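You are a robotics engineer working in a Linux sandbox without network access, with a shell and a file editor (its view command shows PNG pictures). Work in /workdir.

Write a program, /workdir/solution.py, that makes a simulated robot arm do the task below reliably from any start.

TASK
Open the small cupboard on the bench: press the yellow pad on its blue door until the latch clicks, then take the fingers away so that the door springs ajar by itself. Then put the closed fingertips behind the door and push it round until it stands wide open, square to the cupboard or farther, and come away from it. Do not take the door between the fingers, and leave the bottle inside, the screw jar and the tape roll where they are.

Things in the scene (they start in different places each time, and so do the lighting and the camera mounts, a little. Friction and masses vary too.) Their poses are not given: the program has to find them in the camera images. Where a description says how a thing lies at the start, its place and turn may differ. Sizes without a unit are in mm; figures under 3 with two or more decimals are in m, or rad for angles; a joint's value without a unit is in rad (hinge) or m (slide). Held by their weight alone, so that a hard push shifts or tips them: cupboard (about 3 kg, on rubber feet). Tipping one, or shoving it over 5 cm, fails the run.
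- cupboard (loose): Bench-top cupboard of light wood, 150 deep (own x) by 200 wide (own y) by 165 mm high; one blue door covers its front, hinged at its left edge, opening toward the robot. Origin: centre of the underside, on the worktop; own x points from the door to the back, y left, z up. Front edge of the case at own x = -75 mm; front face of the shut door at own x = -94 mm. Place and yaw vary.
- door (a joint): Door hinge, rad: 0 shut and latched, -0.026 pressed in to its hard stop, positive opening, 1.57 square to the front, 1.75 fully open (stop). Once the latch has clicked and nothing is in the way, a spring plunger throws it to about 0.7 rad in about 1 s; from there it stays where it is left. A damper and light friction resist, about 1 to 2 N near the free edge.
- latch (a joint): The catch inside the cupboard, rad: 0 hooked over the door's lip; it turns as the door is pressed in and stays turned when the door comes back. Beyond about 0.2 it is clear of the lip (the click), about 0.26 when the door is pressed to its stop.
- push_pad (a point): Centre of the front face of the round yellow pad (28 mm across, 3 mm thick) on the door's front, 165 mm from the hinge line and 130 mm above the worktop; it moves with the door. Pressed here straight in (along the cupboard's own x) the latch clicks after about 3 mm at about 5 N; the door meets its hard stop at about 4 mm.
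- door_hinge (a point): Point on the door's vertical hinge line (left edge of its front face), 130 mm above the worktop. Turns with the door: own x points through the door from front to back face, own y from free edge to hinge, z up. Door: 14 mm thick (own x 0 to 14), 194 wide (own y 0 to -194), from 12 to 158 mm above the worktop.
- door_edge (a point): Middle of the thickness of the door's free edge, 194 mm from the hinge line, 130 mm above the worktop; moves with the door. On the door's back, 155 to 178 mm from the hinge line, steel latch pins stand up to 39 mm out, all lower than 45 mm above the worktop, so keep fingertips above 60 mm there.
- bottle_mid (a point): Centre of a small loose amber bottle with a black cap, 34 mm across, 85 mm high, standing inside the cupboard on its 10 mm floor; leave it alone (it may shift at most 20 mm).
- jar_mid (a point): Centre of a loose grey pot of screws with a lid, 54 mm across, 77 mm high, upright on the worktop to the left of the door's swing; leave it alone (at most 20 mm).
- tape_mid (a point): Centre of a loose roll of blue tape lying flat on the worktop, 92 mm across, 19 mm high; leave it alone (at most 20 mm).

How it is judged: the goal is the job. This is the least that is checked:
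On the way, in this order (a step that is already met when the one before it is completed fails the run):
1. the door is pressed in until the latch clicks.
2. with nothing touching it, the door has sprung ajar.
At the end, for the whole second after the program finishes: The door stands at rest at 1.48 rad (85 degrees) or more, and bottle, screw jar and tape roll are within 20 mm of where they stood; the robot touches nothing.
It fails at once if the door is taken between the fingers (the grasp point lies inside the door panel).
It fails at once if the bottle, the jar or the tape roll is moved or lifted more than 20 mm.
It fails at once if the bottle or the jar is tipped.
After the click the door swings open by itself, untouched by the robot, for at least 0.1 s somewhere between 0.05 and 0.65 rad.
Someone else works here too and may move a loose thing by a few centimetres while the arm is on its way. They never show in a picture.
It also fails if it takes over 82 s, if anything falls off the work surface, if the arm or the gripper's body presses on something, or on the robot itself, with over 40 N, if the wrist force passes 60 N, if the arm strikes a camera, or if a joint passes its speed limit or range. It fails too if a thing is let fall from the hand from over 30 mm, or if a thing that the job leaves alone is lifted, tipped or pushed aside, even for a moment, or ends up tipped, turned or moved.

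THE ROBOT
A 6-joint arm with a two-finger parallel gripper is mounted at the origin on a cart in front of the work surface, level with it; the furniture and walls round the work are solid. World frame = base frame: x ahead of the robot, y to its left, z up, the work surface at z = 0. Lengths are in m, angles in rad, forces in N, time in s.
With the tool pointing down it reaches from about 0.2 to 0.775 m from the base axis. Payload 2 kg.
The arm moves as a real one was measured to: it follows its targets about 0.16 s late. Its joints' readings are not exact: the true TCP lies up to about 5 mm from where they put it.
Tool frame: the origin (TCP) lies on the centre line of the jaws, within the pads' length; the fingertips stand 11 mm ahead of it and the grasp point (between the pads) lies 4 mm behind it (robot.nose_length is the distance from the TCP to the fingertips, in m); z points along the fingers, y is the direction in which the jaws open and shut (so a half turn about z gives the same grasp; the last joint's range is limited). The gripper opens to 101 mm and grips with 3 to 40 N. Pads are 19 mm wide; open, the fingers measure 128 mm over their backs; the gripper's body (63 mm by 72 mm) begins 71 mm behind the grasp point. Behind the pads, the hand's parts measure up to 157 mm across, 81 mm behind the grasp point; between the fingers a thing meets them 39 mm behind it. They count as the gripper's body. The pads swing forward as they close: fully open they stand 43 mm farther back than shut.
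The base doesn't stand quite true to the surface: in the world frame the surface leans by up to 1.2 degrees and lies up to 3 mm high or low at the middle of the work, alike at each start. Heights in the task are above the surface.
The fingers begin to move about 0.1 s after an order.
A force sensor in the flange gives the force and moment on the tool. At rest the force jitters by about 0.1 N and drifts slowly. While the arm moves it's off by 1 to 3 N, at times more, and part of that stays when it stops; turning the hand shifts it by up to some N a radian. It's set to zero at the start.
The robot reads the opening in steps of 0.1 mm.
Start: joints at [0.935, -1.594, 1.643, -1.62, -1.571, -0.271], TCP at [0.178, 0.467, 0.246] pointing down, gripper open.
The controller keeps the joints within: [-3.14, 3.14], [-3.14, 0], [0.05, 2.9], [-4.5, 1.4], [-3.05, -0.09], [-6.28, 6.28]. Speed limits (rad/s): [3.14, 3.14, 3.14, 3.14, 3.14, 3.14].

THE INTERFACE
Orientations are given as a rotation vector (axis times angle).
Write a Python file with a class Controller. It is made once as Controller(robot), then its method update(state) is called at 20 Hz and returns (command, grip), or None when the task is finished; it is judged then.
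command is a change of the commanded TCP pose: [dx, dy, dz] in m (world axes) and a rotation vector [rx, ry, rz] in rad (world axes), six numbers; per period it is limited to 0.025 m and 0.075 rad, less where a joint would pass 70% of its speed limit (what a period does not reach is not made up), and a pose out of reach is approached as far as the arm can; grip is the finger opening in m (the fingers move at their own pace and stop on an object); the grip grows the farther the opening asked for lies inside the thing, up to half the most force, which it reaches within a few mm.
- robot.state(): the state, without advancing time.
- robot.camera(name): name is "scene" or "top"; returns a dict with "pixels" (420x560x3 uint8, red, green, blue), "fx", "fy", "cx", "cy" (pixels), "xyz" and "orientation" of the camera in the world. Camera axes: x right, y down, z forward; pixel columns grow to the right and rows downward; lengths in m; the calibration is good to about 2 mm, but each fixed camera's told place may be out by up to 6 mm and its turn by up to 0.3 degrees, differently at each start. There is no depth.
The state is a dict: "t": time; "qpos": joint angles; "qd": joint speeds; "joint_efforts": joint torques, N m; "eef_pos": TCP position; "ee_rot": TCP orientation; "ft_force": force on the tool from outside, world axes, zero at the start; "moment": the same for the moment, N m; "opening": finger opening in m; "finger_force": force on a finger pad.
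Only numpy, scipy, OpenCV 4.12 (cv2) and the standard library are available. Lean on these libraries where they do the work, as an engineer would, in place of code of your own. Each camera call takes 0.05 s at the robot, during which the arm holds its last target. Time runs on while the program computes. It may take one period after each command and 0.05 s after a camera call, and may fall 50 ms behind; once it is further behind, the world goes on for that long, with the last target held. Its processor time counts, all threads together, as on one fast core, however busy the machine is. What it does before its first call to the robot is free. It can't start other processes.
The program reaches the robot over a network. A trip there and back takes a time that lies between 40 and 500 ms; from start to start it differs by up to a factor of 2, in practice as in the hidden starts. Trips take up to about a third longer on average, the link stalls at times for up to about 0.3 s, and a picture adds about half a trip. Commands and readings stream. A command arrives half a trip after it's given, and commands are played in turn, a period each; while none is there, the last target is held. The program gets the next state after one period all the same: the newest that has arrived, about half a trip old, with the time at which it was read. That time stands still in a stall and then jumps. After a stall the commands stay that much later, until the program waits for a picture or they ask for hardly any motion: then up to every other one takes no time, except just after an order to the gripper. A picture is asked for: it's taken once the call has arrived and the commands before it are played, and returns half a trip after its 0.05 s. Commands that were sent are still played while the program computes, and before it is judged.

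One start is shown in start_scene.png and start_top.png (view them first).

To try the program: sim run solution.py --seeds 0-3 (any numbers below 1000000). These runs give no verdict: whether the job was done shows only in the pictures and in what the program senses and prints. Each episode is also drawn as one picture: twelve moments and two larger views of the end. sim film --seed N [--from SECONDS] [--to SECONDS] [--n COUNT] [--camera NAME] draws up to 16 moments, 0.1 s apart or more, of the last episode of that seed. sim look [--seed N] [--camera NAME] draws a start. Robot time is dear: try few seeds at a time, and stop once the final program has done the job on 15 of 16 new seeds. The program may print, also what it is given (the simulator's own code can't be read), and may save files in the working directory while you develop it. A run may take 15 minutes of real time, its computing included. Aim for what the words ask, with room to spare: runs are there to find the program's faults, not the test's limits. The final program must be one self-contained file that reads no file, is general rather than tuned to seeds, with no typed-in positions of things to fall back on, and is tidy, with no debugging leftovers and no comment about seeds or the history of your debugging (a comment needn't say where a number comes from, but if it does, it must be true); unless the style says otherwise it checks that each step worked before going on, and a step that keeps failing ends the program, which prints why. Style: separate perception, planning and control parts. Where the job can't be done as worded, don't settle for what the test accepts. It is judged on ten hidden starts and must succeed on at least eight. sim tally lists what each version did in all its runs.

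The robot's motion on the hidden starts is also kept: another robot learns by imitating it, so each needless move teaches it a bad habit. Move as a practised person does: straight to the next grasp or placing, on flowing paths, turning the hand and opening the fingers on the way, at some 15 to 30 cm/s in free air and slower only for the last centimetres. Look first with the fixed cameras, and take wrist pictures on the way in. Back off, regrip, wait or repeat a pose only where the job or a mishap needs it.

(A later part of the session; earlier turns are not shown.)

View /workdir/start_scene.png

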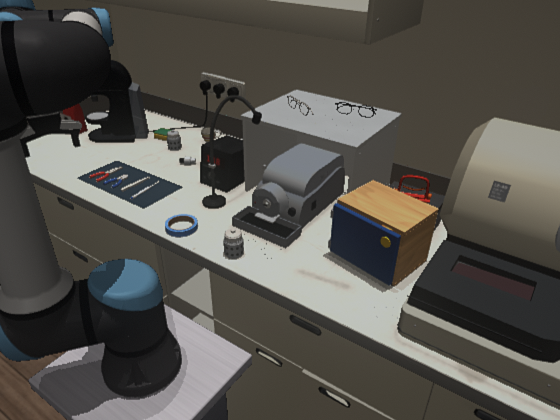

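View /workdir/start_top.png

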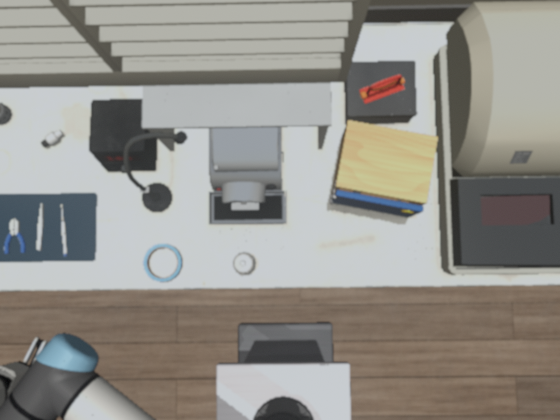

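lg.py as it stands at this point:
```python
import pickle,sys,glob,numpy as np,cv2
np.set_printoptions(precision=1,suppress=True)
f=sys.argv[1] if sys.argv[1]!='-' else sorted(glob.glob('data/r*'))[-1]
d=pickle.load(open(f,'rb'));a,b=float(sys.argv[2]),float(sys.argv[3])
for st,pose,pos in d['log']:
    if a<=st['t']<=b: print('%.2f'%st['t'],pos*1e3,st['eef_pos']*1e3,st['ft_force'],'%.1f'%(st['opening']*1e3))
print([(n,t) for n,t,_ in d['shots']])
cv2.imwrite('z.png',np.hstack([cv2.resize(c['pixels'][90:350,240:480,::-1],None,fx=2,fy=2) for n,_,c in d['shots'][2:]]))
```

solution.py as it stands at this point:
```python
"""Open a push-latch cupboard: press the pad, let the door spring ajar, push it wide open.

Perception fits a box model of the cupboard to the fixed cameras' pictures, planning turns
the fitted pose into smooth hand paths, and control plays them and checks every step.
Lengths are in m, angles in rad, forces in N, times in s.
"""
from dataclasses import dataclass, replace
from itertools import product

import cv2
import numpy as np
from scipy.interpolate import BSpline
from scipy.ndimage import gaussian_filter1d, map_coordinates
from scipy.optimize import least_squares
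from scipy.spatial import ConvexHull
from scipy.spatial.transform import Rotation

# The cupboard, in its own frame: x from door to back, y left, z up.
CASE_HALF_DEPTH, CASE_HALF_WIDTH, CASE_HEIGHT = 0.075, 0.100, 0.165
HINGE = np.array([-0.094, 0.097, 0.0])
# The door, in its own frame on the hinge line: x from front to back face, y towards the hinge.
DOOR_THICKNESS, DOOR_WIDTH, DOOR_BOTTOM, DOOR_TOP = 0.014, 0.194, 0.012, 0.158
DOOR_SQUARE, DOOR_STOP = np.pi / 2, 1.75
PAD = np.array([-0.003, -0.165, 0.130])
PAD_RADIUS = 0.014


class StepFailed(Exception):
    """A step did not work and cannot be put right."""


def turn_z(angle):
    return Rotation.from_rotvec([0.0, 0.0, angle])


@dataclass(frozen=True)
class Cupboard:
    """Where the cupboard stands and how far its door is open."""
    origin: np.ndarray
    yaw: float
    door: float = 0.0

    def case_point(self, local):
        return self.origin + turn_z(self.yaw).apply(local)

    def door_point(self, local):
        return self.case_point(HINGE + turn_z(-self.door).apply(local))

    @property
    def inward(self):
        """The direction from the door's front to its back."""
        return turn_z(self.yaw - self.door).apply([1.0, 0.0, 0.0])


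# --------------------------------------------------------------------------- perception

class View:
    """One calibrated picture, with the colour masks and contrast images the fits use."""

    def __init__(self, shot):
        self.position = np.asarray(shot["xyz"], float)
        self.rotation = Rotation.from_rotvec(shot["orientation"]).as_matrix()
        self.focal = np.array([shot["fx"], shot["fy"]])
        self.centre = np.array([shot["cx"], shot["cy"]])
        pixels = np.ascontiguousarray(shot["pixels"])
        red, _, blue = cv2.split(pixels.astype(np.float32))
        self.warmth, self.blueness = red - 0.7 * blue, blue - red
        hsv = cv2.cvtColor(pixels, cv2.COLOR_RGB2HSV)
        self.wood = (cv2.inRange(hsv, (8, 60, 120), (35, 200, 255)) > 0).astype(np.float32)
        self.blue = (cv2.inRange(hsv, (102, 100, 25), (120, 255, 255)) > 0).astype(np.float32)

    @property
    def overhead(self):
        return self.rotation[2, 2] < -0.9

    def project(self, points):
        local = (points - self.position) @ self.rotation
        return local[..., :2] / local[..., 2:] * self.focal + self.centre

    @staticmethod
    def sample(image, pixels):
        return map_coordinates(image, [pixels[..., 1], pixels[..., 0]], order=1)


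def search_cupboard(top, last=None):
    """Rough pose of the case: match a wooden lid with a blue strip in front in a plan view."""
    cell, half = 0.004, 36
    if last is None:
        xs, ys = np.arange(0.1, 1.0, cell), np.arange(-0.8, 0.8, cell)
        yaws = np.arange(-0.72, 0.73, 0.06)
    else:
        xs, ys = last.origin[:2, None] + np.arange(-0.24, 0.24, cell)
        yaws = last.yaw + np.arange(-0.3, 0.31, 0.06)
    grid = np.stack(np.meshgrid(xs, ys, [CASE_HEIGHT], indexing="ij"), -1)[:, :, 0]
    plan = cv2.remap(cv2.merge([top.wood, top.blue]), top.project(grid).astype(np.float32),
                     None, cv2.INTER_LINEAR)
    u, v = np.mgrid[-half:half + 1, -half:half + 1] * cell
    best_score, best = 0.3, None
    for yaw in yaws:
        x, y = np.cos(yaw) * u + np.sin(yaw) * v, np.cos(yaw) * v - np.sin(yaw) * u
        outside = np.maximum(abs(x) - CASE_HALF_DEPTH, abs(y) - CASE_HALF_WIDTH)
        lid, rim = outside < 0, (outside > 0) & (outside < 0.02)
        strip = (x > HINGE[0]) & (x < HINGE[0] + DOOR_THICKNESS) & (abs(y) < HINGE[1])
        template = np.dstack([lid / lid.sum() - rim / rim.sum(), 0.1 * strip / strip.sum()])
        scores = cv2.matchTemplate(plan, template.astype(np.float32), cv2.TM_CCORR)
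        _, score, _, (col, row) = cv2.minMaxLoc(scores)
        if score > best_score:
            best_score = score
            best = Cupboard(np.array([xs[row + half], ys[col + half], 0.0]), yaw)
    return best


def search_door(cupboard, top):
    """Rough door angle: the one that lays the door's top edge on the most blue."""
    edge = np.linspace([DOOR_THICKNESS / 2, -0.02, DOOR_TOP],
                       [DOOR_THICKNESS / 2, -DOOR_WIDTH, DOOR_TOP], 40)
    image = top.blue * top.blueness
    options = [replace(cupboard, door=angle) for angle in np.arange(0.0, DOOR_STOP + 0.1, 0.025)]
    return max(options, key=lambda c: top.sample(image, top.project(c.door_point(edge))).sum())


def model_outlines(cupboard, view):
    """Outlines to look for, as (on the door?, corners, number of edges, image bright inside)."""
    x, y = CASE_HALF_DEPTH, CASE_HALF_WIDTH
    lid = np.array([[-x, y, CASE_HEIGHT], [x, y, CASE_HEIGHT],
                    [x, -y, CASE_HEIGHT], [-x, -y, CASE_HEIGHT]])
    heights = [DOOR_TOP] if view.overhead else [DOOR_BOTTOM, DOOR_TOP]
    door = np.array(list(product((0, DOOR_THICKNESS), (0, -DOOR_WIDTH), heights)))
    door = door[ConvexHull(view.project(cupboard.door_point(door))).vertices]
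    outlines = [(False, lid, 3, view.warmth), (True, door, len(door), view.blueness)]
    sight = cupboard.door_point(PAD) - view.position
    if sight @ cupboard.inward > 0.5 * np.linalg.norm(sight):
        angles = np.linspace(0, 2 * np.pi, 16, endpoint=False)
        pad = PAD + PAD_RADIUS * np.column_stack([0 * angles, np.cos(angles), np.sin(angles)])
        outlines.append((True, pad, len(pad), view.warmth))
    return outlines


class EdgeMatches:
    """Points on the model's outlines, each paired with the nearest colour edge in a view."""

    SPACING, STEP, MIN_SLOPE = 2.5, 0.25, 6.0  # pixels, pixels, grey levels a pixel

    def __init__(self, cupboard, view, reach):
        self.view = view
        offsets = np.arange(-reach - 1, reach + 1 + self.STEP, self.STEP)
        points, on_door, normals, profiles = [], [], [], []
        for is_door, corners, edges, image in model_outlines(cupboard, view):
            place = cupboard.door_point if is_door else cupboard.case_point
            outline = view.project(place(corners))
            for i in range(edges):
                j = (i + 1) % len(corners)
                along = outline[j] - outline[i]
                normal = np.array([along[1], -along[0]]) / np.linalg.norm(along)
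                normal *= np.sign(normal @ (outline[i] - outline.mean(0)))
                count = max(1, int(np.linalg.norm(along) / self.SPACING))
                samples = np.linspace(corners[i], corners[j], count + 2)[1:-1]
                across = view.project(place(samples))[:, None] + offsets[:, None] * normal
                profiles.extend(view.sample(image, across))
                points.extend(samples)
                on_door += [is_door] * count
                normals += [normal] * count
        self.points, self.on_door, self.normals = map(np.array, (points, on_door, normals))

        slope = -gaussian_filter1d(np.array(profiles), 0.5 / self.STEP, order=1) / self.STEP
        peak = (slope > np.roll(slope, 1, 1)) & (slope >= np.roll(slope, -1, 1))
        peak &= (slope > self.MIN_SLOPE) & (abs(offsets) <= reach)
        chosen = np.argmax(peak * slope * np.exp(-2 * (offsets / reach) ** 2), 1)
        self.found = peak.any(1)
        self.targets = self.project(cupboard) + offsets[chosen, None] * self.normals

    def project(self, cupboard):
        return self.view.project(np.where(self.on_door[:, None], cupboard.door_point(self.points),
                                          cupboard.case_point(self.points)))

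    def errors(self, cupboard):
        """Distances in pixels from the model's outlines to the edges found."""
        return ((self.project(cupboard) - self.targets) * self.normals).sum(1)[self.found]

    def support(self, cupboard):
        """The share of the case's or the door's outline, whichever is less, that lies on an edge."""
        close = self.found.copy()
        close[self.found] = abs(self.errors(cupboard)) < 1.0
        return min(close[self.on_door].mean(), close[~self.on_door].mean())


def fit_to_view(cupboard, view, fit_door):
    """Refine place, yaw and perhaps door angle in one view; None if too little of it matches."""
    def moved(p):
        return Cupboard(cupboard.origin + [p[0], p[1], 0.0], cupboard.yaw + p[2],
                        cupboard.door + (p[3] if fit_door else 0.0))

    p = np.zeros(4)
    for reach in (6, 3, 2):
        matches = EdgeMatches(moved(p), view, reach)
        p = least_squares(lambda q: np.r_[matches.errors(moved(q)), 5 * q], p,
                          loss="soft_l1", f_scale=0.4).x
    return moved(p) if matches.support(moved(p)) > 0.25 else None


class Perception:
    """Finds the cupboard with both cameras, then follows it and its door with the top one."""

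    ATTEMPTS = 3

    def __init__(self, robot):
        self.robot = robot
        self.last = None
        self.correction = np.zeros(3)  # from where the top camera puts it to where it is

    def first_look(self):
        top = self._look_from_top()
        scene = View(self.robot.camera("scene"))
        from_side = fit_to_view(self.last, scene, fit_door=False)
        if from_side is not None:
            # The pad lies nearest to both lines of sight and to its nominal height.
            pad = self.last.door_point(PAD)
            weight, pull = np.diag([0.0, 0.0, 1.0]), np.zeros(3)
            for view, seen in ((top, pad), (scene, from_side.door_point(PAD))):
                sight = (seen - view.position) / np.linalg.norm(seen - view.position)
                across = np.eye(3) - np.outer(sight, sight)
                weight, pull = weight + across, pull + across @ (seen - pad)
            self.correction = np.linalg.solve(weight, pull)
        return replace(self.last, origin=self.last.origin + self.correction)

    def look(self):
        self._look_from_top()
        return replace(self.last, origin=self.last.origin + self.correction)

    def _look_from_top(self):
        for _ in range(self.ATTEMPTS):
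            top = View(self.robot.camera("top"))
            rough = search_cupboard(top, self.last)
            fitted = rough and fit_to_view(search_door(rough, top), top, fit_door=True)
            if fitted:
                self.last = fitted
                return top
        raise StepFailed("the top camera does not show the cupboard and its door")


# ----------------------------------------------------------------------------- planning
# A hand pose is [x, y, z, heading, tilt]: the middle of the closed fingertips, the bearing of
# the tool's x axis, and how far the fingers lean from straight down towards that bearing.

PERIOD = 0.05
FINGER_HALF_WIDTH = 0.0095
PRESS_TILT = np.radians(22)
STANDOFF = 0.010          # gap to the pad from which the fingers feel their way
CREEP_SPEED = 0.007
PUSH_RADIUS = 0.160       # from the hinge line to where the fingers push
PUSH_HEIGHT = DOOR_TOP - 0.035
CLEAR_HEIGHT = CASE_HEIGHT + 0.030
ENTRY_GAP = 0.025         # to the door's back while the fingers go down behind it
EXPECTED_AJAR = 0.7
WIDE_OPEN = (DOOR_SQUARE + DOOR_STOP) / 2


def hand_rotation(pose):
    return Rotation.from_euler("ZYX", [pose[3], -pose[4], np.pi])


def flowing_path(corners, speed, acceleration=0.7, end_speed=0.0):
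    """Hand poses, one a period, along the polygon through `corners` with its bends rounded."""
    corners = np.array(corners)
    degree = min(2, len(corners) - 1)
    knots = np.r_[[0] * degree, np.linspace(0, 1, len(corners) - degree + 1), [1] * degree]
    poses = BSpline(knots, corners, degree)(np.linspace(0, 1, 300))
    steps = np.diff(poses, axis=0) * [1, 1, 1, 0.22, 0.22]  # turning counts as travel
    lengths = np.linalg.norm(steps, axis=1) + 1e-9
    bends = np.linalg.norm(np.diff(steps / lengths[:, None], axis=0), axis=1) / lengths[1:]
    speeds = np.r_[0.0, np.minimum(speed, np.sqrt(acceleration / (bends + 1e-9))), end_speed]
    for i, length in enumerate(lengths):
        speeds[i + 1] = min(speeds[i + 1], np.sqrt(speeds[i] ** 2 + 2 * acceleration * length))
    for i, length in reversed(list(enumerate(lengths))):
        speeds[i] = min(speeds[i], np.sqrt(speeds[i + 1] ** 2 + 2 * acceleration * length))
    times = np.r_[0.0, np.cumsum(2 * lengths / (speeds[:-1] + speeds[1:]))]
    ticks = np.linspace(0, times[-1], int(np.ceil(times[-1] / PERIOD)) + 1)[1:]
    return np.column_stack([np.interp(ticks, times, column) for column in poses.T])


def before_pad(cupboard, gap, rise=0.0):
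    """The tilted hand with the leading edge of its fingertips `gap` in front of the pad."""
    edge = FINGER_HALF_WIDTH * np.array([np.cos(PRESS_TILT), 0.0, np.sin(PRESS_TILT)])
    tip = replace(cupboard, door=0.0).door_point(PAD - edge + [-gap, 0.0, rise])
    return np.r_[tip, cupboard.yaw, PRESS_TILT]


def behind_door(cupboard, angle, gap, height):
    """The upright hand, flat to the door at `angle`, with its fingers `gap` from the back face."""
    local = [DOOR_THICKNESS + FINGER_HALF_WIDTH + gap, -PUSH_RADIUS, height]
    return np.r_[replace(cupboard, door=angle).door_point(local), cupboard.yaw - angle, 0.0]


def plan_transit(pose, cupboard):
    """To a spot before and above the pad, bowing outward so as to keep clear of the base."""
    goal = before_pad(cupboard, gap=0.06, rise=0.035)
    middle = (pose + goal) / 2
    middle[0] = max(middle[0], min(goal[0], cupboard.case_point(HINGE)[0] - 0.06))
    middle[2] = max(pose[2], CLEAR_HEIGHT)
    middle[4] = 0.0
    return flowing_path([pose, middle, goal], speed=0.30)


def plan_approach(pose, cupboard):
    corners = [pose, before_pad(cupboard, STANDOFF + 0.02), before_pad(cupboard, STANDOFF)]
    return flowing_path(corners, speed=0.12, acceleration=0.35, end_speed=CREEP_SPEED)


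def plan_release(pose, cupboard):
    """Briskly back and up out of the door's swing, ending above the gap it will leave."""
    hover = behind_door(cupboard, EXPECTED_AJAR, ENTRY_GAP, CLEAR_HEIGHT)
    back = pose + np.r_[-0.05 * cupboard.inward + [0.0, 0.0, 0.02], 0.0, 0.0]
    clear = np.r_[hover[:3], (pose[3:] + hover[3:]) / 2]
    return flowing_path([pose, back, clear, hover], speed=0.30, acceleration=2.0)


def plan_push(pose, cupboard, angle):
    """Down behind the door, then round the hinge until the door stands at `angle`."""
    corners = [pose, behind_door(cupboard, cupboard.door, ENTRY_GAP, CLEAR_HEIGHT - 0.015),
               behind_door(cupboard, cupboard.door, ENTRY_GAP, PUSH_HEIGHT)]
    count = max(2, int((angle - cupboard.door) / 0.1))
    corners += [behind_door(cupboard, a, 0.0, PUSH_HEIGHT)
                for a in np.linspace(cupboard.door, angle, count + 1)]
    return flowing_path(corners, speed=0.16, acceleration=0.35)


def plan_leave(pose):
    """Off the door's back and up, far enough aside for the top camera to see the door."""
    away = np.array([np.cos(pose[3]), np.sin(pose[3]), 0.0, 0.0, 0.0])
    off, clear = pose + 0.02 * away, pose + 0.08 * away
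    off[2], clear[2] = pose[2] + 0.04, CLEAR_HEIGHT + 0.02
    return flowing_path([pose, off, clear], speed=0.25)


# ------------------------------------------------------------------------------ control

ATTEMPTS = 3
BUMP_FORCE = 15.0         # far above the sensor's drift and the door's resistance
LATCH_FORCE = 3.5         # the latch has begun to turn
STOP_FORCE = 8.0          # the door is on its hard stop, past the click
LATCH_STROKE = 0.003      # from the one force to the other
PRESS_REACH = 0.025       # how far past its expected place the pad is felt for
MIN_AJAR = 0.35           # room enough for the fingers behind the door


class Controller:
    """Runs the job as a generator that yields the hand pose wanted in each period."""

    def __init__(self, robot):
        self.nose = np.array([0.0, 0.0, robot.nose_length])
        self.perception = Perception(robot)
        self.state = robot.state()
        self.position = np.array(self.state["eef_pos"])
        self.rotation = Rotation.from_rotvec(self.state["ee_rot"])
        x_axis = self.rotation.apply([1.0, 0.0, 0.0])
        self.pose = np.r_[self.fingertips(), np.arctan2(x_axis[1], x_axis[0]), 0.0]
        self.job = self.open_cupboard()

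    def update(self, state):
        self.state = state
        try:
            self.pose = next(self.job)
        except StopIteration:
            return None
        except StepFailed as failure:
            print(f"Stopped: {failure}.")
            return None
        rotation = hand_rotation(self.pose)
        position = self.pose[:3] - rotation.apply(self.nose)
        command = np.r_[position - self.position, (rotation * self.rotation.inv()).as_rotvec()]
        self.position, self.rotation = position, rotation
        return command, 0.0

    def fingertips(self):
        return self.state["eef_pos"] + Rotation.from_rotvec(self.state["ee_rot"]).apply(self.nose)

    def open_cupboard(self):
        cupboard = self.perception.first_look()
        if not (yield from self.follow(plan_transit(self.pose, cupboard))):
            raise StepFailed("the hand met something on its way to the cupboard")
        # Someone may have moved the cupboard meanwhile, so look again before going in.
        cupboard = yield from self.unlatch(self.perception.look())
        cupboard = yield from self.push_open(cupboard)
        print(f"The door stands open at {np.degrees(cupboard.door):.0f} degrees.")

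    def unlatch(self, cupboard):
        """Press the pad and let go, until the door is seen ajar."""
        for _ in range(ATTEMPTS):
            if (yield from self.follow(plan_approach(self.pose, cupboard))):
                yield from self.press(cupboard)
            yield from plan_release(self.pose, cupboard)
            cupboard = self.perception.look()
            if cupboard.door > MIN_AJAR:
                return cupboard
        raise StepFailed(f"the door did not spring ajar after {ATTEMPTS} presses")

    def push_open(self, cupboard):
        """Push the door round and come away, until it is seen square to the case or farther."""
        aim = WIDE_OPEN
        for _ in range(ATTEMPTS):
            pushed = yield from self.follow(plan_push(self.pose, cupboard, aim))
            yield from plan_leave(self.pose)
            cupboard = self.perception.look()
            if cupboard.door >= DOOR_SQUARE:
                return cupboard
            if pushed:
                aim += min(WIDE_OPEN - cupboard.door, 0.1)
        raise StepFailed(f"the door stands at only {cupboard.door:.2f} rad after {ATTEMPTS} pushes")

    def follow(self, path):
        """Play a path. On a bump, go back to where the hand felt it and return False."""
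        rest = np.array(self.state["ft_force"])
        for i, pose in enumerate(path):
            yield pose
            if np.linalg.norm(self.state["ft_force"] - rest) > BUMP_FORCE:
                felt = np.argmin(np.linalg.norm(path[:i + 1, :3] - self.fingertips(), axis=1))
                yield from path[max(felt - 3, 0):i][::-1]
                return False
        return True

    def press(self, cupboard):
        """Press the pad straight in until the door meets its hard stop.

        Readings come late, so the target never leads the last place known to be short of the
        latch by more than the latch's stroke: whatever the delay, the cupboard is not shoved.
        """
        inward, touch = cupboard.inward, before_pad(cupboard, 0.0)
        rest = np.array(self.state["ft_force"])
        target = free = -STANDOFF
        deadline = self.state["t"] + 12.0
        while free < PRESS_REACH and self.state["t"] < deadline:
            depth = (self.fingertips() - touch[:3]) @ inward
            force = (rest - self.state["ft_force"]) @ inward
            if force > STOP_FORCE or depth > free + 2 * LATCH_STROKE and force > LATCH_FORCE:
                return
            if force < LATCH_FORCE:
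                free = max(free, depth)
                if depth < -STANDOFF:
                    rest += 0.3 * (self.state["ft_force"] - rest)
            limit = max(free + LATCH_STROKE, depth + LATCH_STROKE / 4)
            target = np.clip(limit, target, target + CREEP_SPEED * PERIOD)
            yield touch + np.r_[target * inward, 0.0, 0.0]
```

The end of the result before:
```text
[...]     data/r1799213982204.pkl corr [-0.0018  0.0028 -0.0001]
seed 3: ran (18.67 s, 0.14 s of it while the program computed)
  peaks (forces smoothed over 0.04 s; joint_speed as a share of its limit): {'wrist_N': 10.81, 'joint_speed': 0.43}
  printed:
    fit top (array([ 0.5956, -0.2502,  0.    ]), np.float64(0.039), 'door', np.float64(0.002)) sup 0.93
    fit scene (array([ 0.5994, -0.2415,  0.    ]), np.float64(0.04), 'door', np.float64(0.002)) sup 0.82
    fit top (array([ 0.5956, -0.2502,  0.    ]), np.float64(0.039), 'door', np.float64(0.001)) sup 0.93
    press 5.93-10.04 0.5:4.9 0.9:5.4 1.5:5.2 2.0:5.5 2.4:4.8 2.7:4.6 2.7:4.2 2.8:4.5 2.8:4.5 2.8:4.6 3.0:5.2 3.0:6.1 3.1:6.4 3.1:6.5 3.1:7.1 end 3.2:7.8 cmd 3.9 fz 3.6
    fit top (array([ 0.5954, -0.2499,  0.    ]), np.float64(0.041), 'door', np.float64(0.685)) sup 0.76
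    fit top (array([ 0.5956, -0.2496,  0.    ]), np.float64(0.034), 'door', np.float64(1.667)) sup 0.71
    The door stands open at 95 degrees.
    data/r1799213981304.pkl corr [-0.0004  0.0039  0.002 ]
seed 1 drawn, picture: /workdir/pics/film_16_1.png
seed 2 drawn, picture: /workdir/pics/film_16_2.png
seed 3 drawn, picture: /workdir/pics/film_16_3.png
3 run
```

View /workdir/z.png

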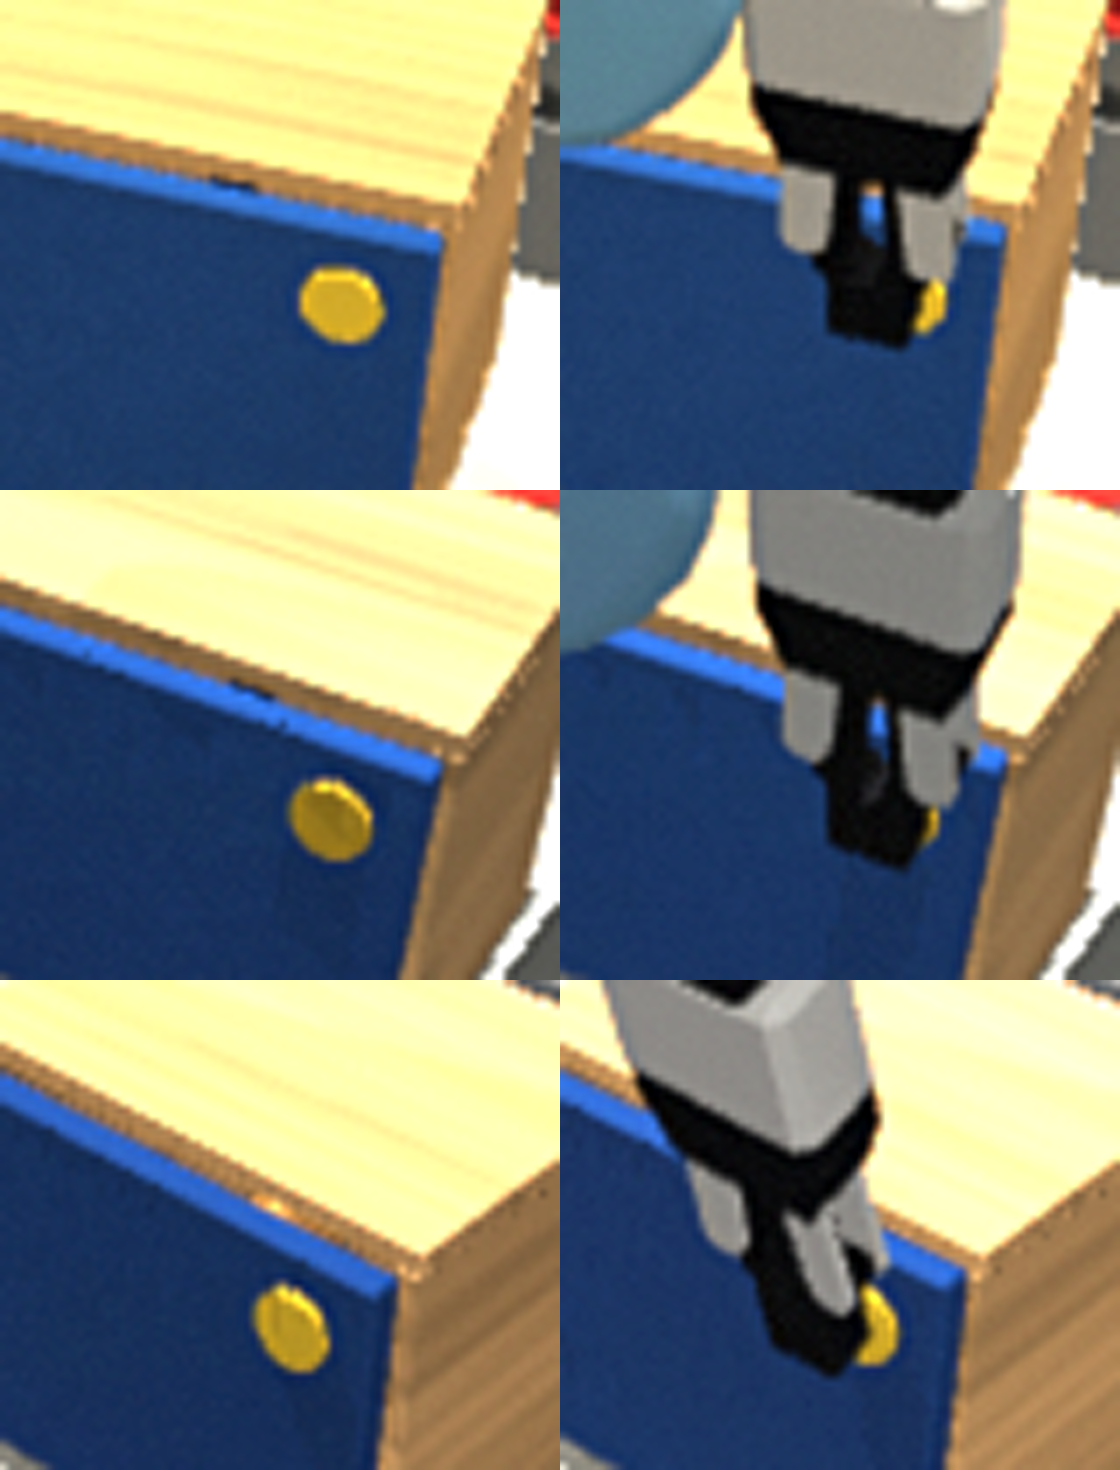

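```bash
cd /workdir; cat > chk.py <<'E'
exec(open('solution.py').read())
import pickle,glob
rows=[]
for f in sorted(glob.glob('data/r*'))[-3:]:
    S=pickle.load(open(f,'rb'))['shots'];top,sc=View(S[0][2]),View(S[1][2])
    c=fit_to_view(fit_to_view(search_cupboard(top),top,False),sc,False)
    p=before_pad(c,-.004);Rr=hand_rotation(p)
    q=sc.project(p[:3]+Rr.apply([[-.0095,.0135,0],[-.0095,-.0135,0],[.0095,-.0135,0],[.0095,.0135,0]]));o=(q.mean(0)-25).astype(int)
    im=cv2.resize(np.clip(S[3][2]['pixels'][o[1]:o[1]+50,o[0]:o[0]+50,::-1]*2.,0,255).astype('uint8'),None,fx=10,fy=10,interpolation=cv2.INTER_CUBIC)
    cv2.polylines(im,[((q-o+.5)*10).astype('int32')],True,(0,255,0));rows.append(im)
cv2.imwrite('z.png',np.hstack(rows))
E
python3 chk.py
python3 - <<'E'
s=open('part2.py').read()
s=s.replace("STANDOFF = 0.010 ","STANDOFF = 0.007 ").replace("LATCH_STROKE = 0.003  ","LATCH_STROKE = 0.0036 ").replace("STOP_FORCE = 8.0","STOP_FORCE = 7.5").replace("CREEP_SPEED = 0.007","CREEP_SPEED = 0.008")
s=s.replace("WIDE_OPEN = (DOOR_SQUARE + DOOR_STOP) / 2","WIDE_OPEN = 1.64          # past square, short of the hinge's stop")
s=s.replace("rise=0.035","rise=0.04")
s=s.replace('''            if (yield from self.follow(plan_approach(self.pose, cupboard))):
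                yield from self.press(cupboard)
            yield from plan_release(self.pose, cupboard)
''','''            shut = replace(cupboard, door=0.0)
            if (yield from self.follow(plan_approach(self.pose, shut))):
                yield from self.press(shut)
            yield from plan_release(self.pose, shut)
''').replace("replace(cupboard, door=0.0).door_point(PAD - edge","cupboard.door_point(PAD - edge")
open('part2.py','w').write(s)
E
cat part1.py part2.py > solution.py; cat solution.py hook.py > dev.py; sim run dev.py --seeds 4-9 | sed 's/np.float64//g;s/array//'
```

View /workdir/z.png

```text
seed 4: ran (17.76 s, 0.15 s of it while the program computed)
  peaks (forces smoothed over 0.04 s; joint_speed as a share of its limit): {'wrist_N': 10.76, 'joint_speed': 0.41}
  printed:
    fit top (([ 0.6183, -0.2104,  0.    ]), (-0.187), 'door', (0.009)) sup 0.98
    fit scene (([ 0.626 , -0.2095,  0.    ]), (-0.182), 'door', (0.009)) sup 0.9
    fit top (([ 0.6184, -0.2104,  0.    ]), (-0.187), 'door', (0.01)) sup 0.93
    press 6.28-9.97 2.1:0.9 2.8:0.5 3.3:0.0 3.7:0.5 4.1:0.4 4.5:0.9 5.2:2.0 5.9:2.5 6.4:2.8 6.9:5.0 7.2:5.7 7.7:6.3 8.3:6.2 9.0:5.9 9.4:5.8 end 9.6:7.8 cmd 10.4 fz 4.2
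    fit top (([ 0.6185, -0.2103,  0.    ]), (-0.193), 'door', (0.676)) sup 0.87
    fit top (([ 0.6189, -0.2105,  0.    ]), (-0.191), 'door', (1.669)) sup 0.89
    The door stands open at 96 degrees.
    data/r1799214041171.pkl corr [ 0.0016 -0.0005  0.0016]
seed 5: ran (15.26 s, 0.15 s of it while the program computed)
  peaks (forces smoothed over 0.04 s; joint_speed as a share of its limit): {'wrist_N': 9.93, 'joint_speed': 0.46}
  printed:
    fit top (([ 0.5263, -0.2314,  0.    ]), (0.162), 'door', (-0.007)) sup 0.93
    fit scene (([ 0.5337, -0.2304,  0.    ]), (0.171), 'door', (-0.007)) sup 0.8
    fit top (([ 0.5262, -0.2314,  0.    ]), (0.162), 'door', (-0.008)) sup 0.93
    press 5.62-8.12 -2.9:-0.2 -2.2:0.3 -1.5:0.1 -0.6:1.6 0.0:1.7 0.7:2.2 1.4:3.6 1.9:5.9 2.6:6.6 3.4:6.4 3.9:5.6 4.2:5.2 4.2:5.6 4.3:5.7 4.3:5.9 end 4.4:7.7 cmd 5.2 fz 2.9
    fit top (([ 0.5262, -0.2314,  0.    ]), (0.165), 'door', (0.665)) sup 0.84
    fit top (([ 0.526 , -0.2312,  0.    ]), (0.163), 'door', (1.668)) sup 0.95
    The door stands open at 96 degrees.
    data/r1799214039173.pkl corr [ 0.0017 -0.0004  0.0017]
seed 6: ran (16.58 s, 0.2 s of it while the program computed)
  peaks (forces smoothed over 0.04 s; joint_speed as a share of its limit): {'wrist_N': 13.02, 'joint_speed': 0.46}
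  printed:
    fit top (([ 0.5272, -0.2307,  0.    ]), (-0.051), 'door', (0.003)) sup 1.0
    fit scene (([ 0.5374, -0.2226,  0.    ]), (-0.052), 'door', (0.003)) sup 0.93
    fit top (([ 0.5273, -0.2307,  0.    ]), (-0.05), 'door', (0.003)) sup 0.99
    press 6.10-8.75 -3.5:2.0 -3.3:2.3 -2.8:1.7 -2.0:1.8 -1.4:4.8 -0.8:5.3 -0.5:5.2 -0.0:5.2 0.4:5.6 0.9:6.0 1.2:6.0 1.3:7.5 1.4:7.3 1.4:7.6 1.4:7.6 end 1.4:8.2 cmd 2.3 fz 4.8
    fit top (([ 0.5273, -0.2307,  0.    ]), (-0.05), 'door', (0.676)) sup 0.85
    fit top (([ 0.5273, -0.2306,  0.    ]), (-0.054), 'door', (1.661)) sup 1.0
    The door stands open at 95 degrees.
    data/r1799214039999.pkl corr [0.0013 0.0032 0.0033]
seed 7: ran (15.41 s, 0.13 s of it while the program computed)
  peaks (forces smoothed over 0.04 s; joint_speed as a share of its limit): {'wrist_N': 11.06, 'joint_speed': 0.46}
  printed:
    fit top (([ 0.5413, -0.1561,  0.    ]), (0.052), 'door', (-0.002)) sup 0.99
    fit scene (([ 0.5383, -0.1576,  0.    ]), (0.041), 'door', (-0.002)) sup 0.84
    fit top (([ 0.5412, -0.1561,  0.    ]), (0.052), 'door', (-0.002)) sup 1.0
    press 5.59-7.84 -5.0:0.4 -4.4:0.5 -3.7:0.4 -3.4:-0.1 -2.9:0.2 -2.2:-0.1 -1.4:1.7 -0.8:2.3 -0.2:1.6 0.4:2.3 0.9:4.8 1.4:5.7 2.1:6.0 2.8:5.0 3.3:5.3 end 3.6:8.5 cmd 4.4 fz 4.4
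    fit top (([ 0.5411, -0.156 ,  0.    ]), (0.052), 'door', (0.667)) sup 0.86
    fit top (([ 0.5414, -0.1558,  0.    ]), (0.045), 'door', (1.652)) sup 0.96
    The door stands open at 95 degrees.
    data/r1799214039669.pkl corr [-0.0008  0.0002 -0.0008]
seed 8: ran (15.58 s, 0.13 s of it while the program computed)
  peaks (forces smoothed over 0.04 s; joint_speed as a share of its limit): {'wrist_N': 11.3, 'joint_speed': 0.45}
  printed:
    fit top (([ 0.5563, -0.2237,  0.    ]), (0.133), 'door', (0.009)) sup 0.93
    fit scene (([ 0.5709, -0.2195,  0.    ]), (0.138), 'door', (0.009)) sup 0.89
    fit top (([ 0.5563, -0.2237,  0.    ]), (0.132), 'door', (0.009)) sup 0.93
    press 5.92-8.28 -4.0:0.3 -3.6:0.1 -3.2:-0.0 -2.6:1.6 -1.9:1.8 -1.1:1.7 -0.5:4.9 -0.0:5.7 0.5:5.6 1.2:6.0 1.9:5.6 2.2:6.3 2.3:6.8 2.3:7.0 2.3:7.3 end 2.4:8.0 cmd 3.2 fz 3.7
    fit top (([ 0.5565, -0.2237,  0.    ]), (0.128), 'door', (0.673)) sup 0.82
    fit top (([ 0.5566, -0.2235,  0.    ]), (0.124), 'door', (1.651)) sup 1.0
    The door stands open at 95 degrees.
    data/r1799214059022.pkl corr [0.0026 0.0007 0.0035]
seed 9: ran (14.93 s, 0.13 s of it while the program computed)
  peaks (forces smoothed over 0.04 s; joint_speed as a share of its limit): {'wrist_N': 12.6, 'joint_speed': 0.48}
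  printed:
    fit top (([ 0.5745, -0.1625,  0.    ]), (0.117), 'door', (-0.003)) sup 1.0
    fit scene (([ 0.5745, -0.1595,  0.    ]), (0.12), 'door', (-0.003)) sup 0.98
    fit top (([ 0.5745, -0.1625,  0.    ]), (0.117), 'door', (-0.002)) sup 1.0
    press 5.68-7.48 -16.7:-0.2 -10.7:-0.6 -8.1:0.7 -6.5:2.2 -5.5:2.5 -4.8:4.0 -4.4:5.6 -3.8:5.4 -3.4:5.9 -2.9:6.3 -2.3:6.1 -2.1:5.5 -2.1:5.9 -2.1:6.1 -2.1:6.0 end -2.0:8.3 cmd -1.1 fz 4.3
    fit top (([ 0.5746, -0.1626,  0.    ]), (0.118), 'door', (0.636)) sup 0.76
    fit top (([ 0.5745, -0.1623,  0.    ]), (0.114), 'door', (1.688)) sup 0.96
    The door stands open at 97 degrees.
    data/r1799214058740.pkl corr [-0.0004  0.0013  0.0004]
seed 4 drawn, picture: /workdir/pics/film_22_4.png
seed 5 drawn, picture: /workdir/pics/film_22_5.png
seed 6 drawn, picture: /workdir/pics/film_22_6.png
seed 7 drawn, picture: /workdir/pics/film_22_7.png
seed 8 drawn, picture: /workdir/pics/film_22_8.png
seed 9 drawn, picture: /workdir/pics/film_22_9.png
6 run
```

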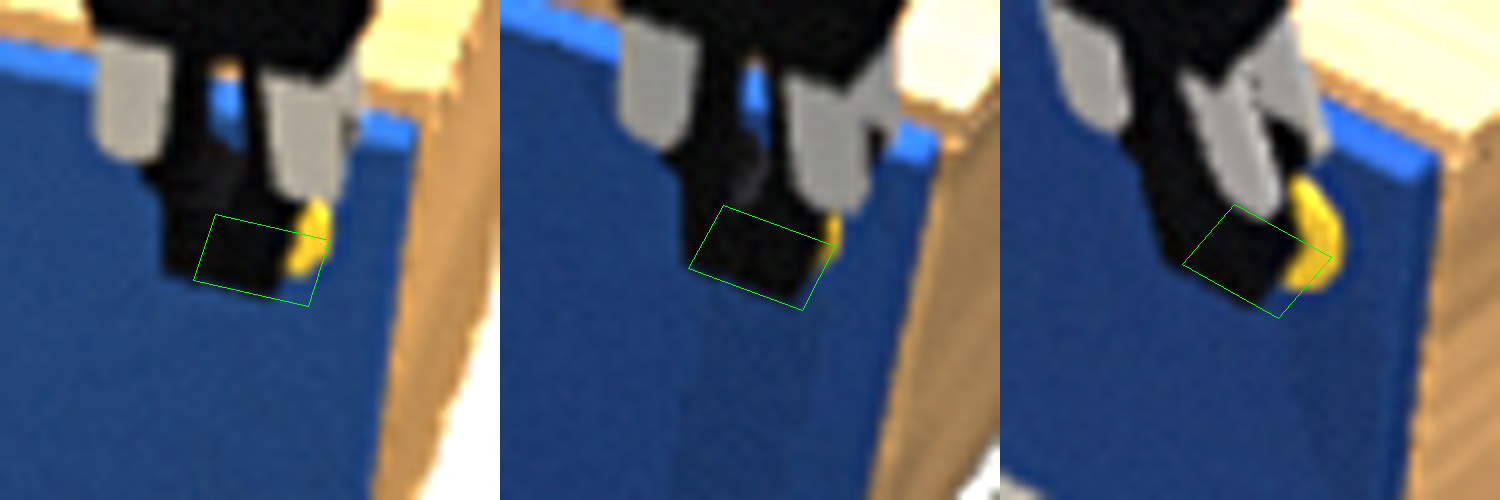

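```bash
cd /workdir; cat > df.py <<'E'
import pickle,glob,cv2,numpy as np,sys
rows=[]
for f in sorted(glob.glob('data/r*'))[-int(sys.argv[1]):]:
    S=pickle.load(open(f,'rb'))['shots']
    rows.append((S[0][2]['pixels'][100:330,80:460,::-1]//2+S[-1][2]['pixels'][100:330,80:460,::-1]//2))
while len(rows)%4: rows.append(rows[0]*0)
cv2.imwrite('z.png',np.vstack([np.hstack(rows[i:i+4]) for i in range(0,len(rows),4)]))
E
python3 df.py 10; sim film --seed 9 --from 7.8 --to 9.3 --n 16 --camera scene; python3 lg.py data/r1799214058740.pkl 7.4 8.6; sim tally
```

View /workdir/pics/film_22_9.png

```text
picture: /workdir/pics/part_2_9.png
7.43 [ 471.9 -241.8  137.1] [ 471. -242.  137.] [-8.6 -1.1  3.4] 0.0
7.48 [ 469.6 -242.1  138. ] [ 471.1 -242.   137. ] [-9.8 -1.3  3.9] 0.0
7.53 [ 462.7 -242.8  141. ] [ 471.1 -242.   137. ] [-10.8  -0.8   4.5] 0.0
7.58 [ 451.8 -243.8  146.4] [ 471.2 -242.   137. ] [-11.6  -0.6   5.2] 0.0
7.62 [ 439.8 -244.5  153.9] [ 471.2 -242.   137. ] [-12.1  -0.7   5.5] 0.0
7.69 [ 430.3 -244.5  162.1] [ 471.2 -242.   137. ] [-12.5  -0.9   5.7] 0.0
7.73 [ 424.2 -243.7  170.4] [ 471.2 -242.   137. ] [-12.3  -0.6   5.9] 0.0
7.78 [ 421.4 -242.3  178.3] [ 471.2 -242.   137. ] [-12.9  -0.6   5.8] 0.0
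7.84 [ 420.8 -240.6  185.4] [ 471.3 -242.   137. ] [-12.9  -0.6   5.9] 0.0
7.88 [ 420.7 -239.2  191.2] [ 471.3 -242.   137. ] [-13.1  -0.7   6. ] 0.0
7.94 [ 420.6 -238.1  195.7] [ 470.9 -242.   137.2] [-6.2 -1.   0.9] 0.0
7.99 [ 420.7 -237.3  199.2] [ 469.1 -242.1  137.9] [-1.2 -1.4 -1.7] -0.0
8.02 [ 420.8 -236.7  201.9] [ 467.3 -242.2  138.7] [-0.4 -1.8 -2.3] -0.0
8.07 [ 421.  -236.3  203.8] [ 461.3 -242.8  141.5] [ 0.8 -1.4 -1. ] -0.0
8.12 [ 421.2 -236.1  205.2] [ 451.7 -243.7  147.1] [-1.8 -1.6 -0.6] -0.0
8.18 [ 421.5 -236.1  206. ] [ 441.6 -244.3  154.4] [-2.  -3.1 -2. ] -0.0
8.23 [ 421.7 -236.1  206.4] [ 434.3 -244.1  161.6] [-0.6 -2.2 -2.1] -0.0
8.29 [ 421.9 -236.2  206.4] [ 428.2 -243.2  170.2] [-3.1 -2.9  0.8] -0.0
8.33 [ 421.9 -236.2  206.4] [ 425.4 -242.3  176.2] [-2.1 -1.8 -0.3] -0.0
8.39 [ 422.3 -236.3  205.9] [ 423.1 -240.8  183.7] [-2.9 -1.8 -1.6] -0.0
[('top', 0.375), ('scene', 1.0667), ('top', 4.7833), ('top', 8.9583), ('top', 13.4583)]
version 1, probe.py: 12 runs, on seeds 0-11; peak wrist force 0 N, highest fall 0 mm, largest shift of a thing to be left alone 0 mm
version 2, dev.py: 1 runs, on seeds 0; peak wrist force 22 N, highest fall 0 mm, largest shift of a thing to be left alone 1 mm
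version 3, dev.py: 3 runs, on seeds 1-3; peak wrist force 14 N, highest fall 0 mm, largest shift of a thing to be left alone 0 mm
version 4, dev.py: 6 runs, on seeds 4-9; peak wrist force 13 N, highest fall 0 mm, largest shift of a thing to be left alone 0 mm
The program as it stands hasn't run.
```

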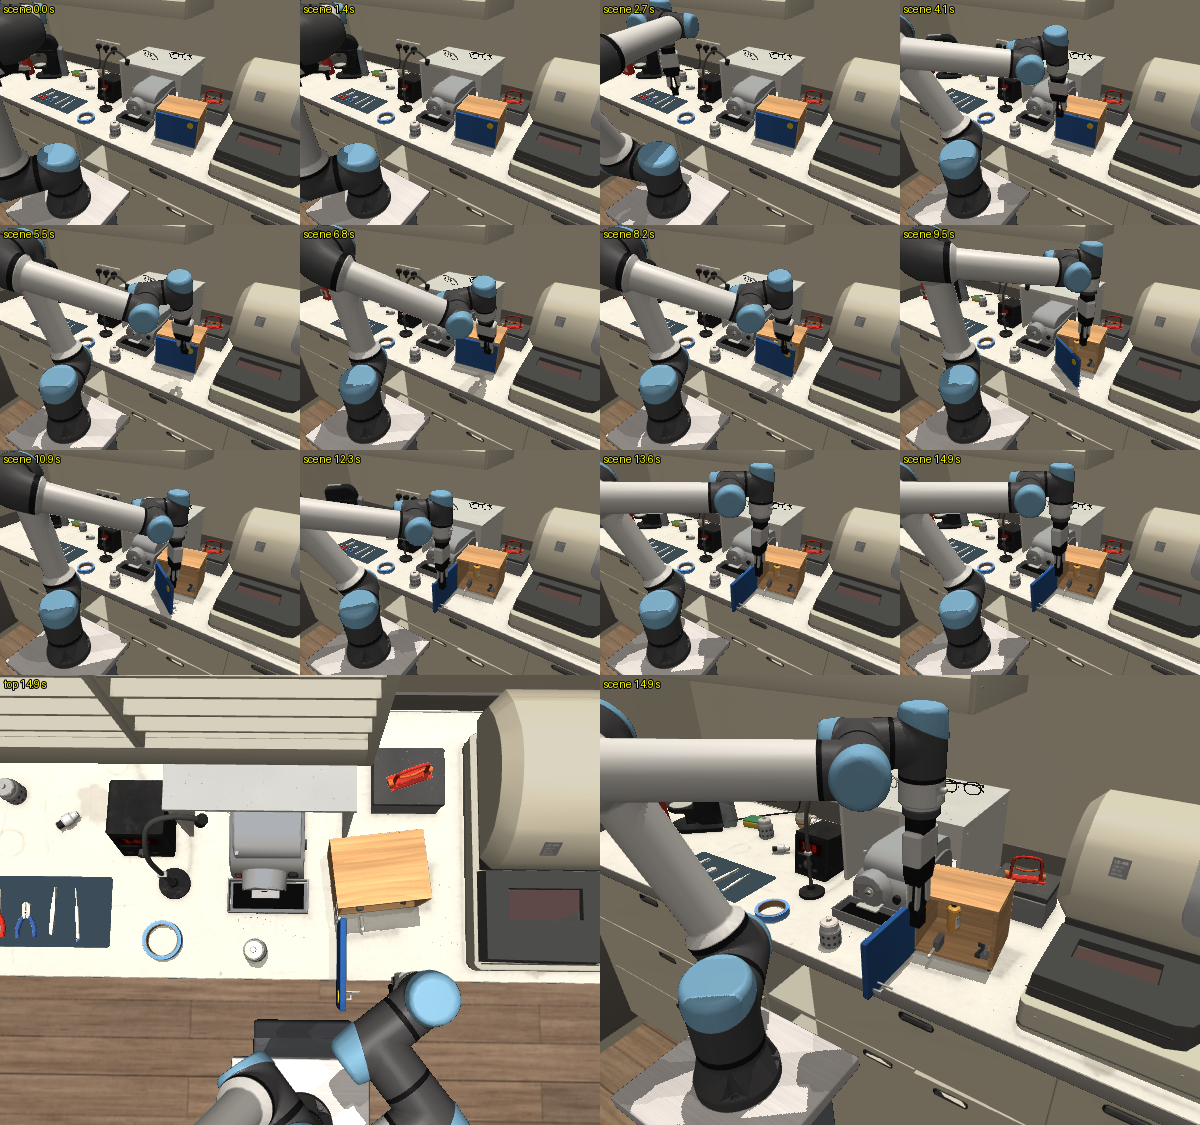

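View /workdir/z.png

View /workdir/pics/part_2_9.png

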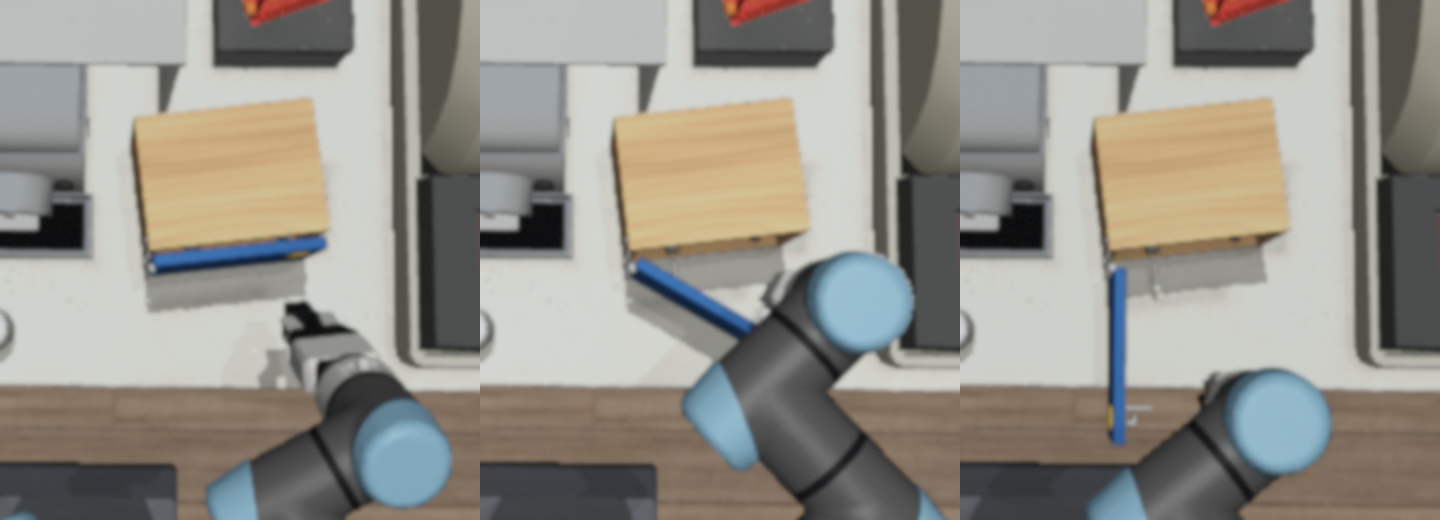

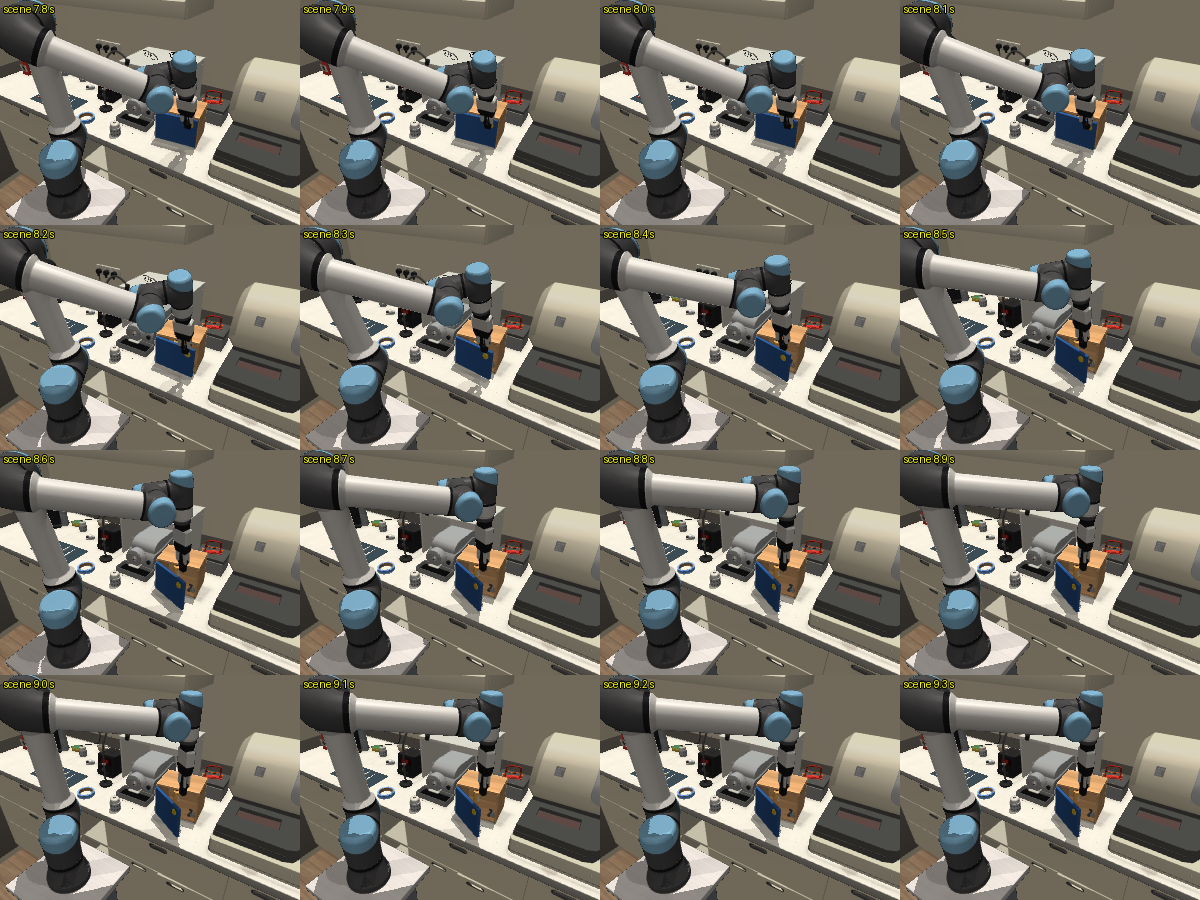

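```bash
cd /workdir; python3 df.py 10; cat > rel.py <<'E'
exec(open('solution.py').read())
np.set_printoptions(precision=0,suppress=True,linewidth=200)
c=Cupboard(np.array([.55,-.2,0]),0.);p=before_pad(c,-.004)
t=np.arange(1,11)*.05;print('door',165*.72*(1-(1+t/.24)*np.exp(-t/.24)))
def show(P):
    print(len(P),'back',(p[0]-P[:10,0])*1e3,'up',(P[:10,2]-p[2])*1e3, 'rot',round(max((hand_rotation(a)*hand_rotation(b).inv()).magnitude() for a,b in zip(P,P[1:])),3), round((p[0]-P[-1,0])*1e3), round((p[0]-P[:,0].min())*1e3))
show(plan_release(p,c))
hover=behind_door(c,.7,.025,CLEAR_HEIGHT)
for b,u in((.05,.04),(.06,.05),(.07,.055),(.08,.06)):
    show(flowing_path([p,p+[-b,0,u,0,0],hover],.3,2.))
    show(flowing_path([p,p+[-b*.6,0,u*.5,0,0],p+[-b,0,u,0,0],hover],.3,2.))
E
python3 rel.py
```

View /workdir/z.png

```text
door [ 2.  8. 15. 24. 33. 42. 51. 59. 66. 73.]
19 back [ 2.  8. 18. 30. 40. 48. 52. 54. 55. 56.] up [ 1.  3.  8. 15. 23. 30. 38. 45. 51. 56.] rot 0.065 58 58
18 back [ 2.  7. 15. 24. 31. 36. 41. 44. 47. 50.] up [ 1.  6. 13. 20. 27. 33. 38. 43. 47. 51.] rot 0.063 58 58
21 back [ 2.  8. 18. 29. 37. 40. 43. 45. 48. 49.] up [ 1.  5. 12. 20. 27. 30. 33. 37. 41. 44.] rot 0.065 58 58
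18 back [ 2.  7. 16. 25. 33. 39. 44. 48. 51. 53.] up [ 2.  6. 13. 22. 30. 36. 42. 47. 51. 54.] rot 0.065 58 58
21 back [ 2.  8. 18. 30. 40. 47. 50. 53. 55. 56.] up [ 1.  6. 13. 22. 30. 36. 40. 43. 47. 50.] rot 0.067 58 58
18 back [ 2.  8. 17. 27. 36. 43. 48. 52. 55. 57.] up [ 1.  6. 13. 22. 30. 37. 43. 48. 52. 56.] rot 0.066 58 60
22 back [ 2.  8. 18. 30. 41. 51. 56. 59. 61. 63.] up [ 1.  5. 12. 20. 29. 36. 41. 45. 48. 52.] rot 0.066 58 64
18 back [ 2.  8. 18. 29. 38. 46. 52. 57. 60. 62.] up [ 2.  6. 14. 23. 31. 38. 45. 50. 54. 57.] rot 0.068 58 63
22 back [ 2.  8. 19. 31. 44. 55. 62. 66. 69. 71.] up [ 1.  5. 12. 20. 29. 37. 44. 47. 51. 54.] rot 0.067 58 71
```

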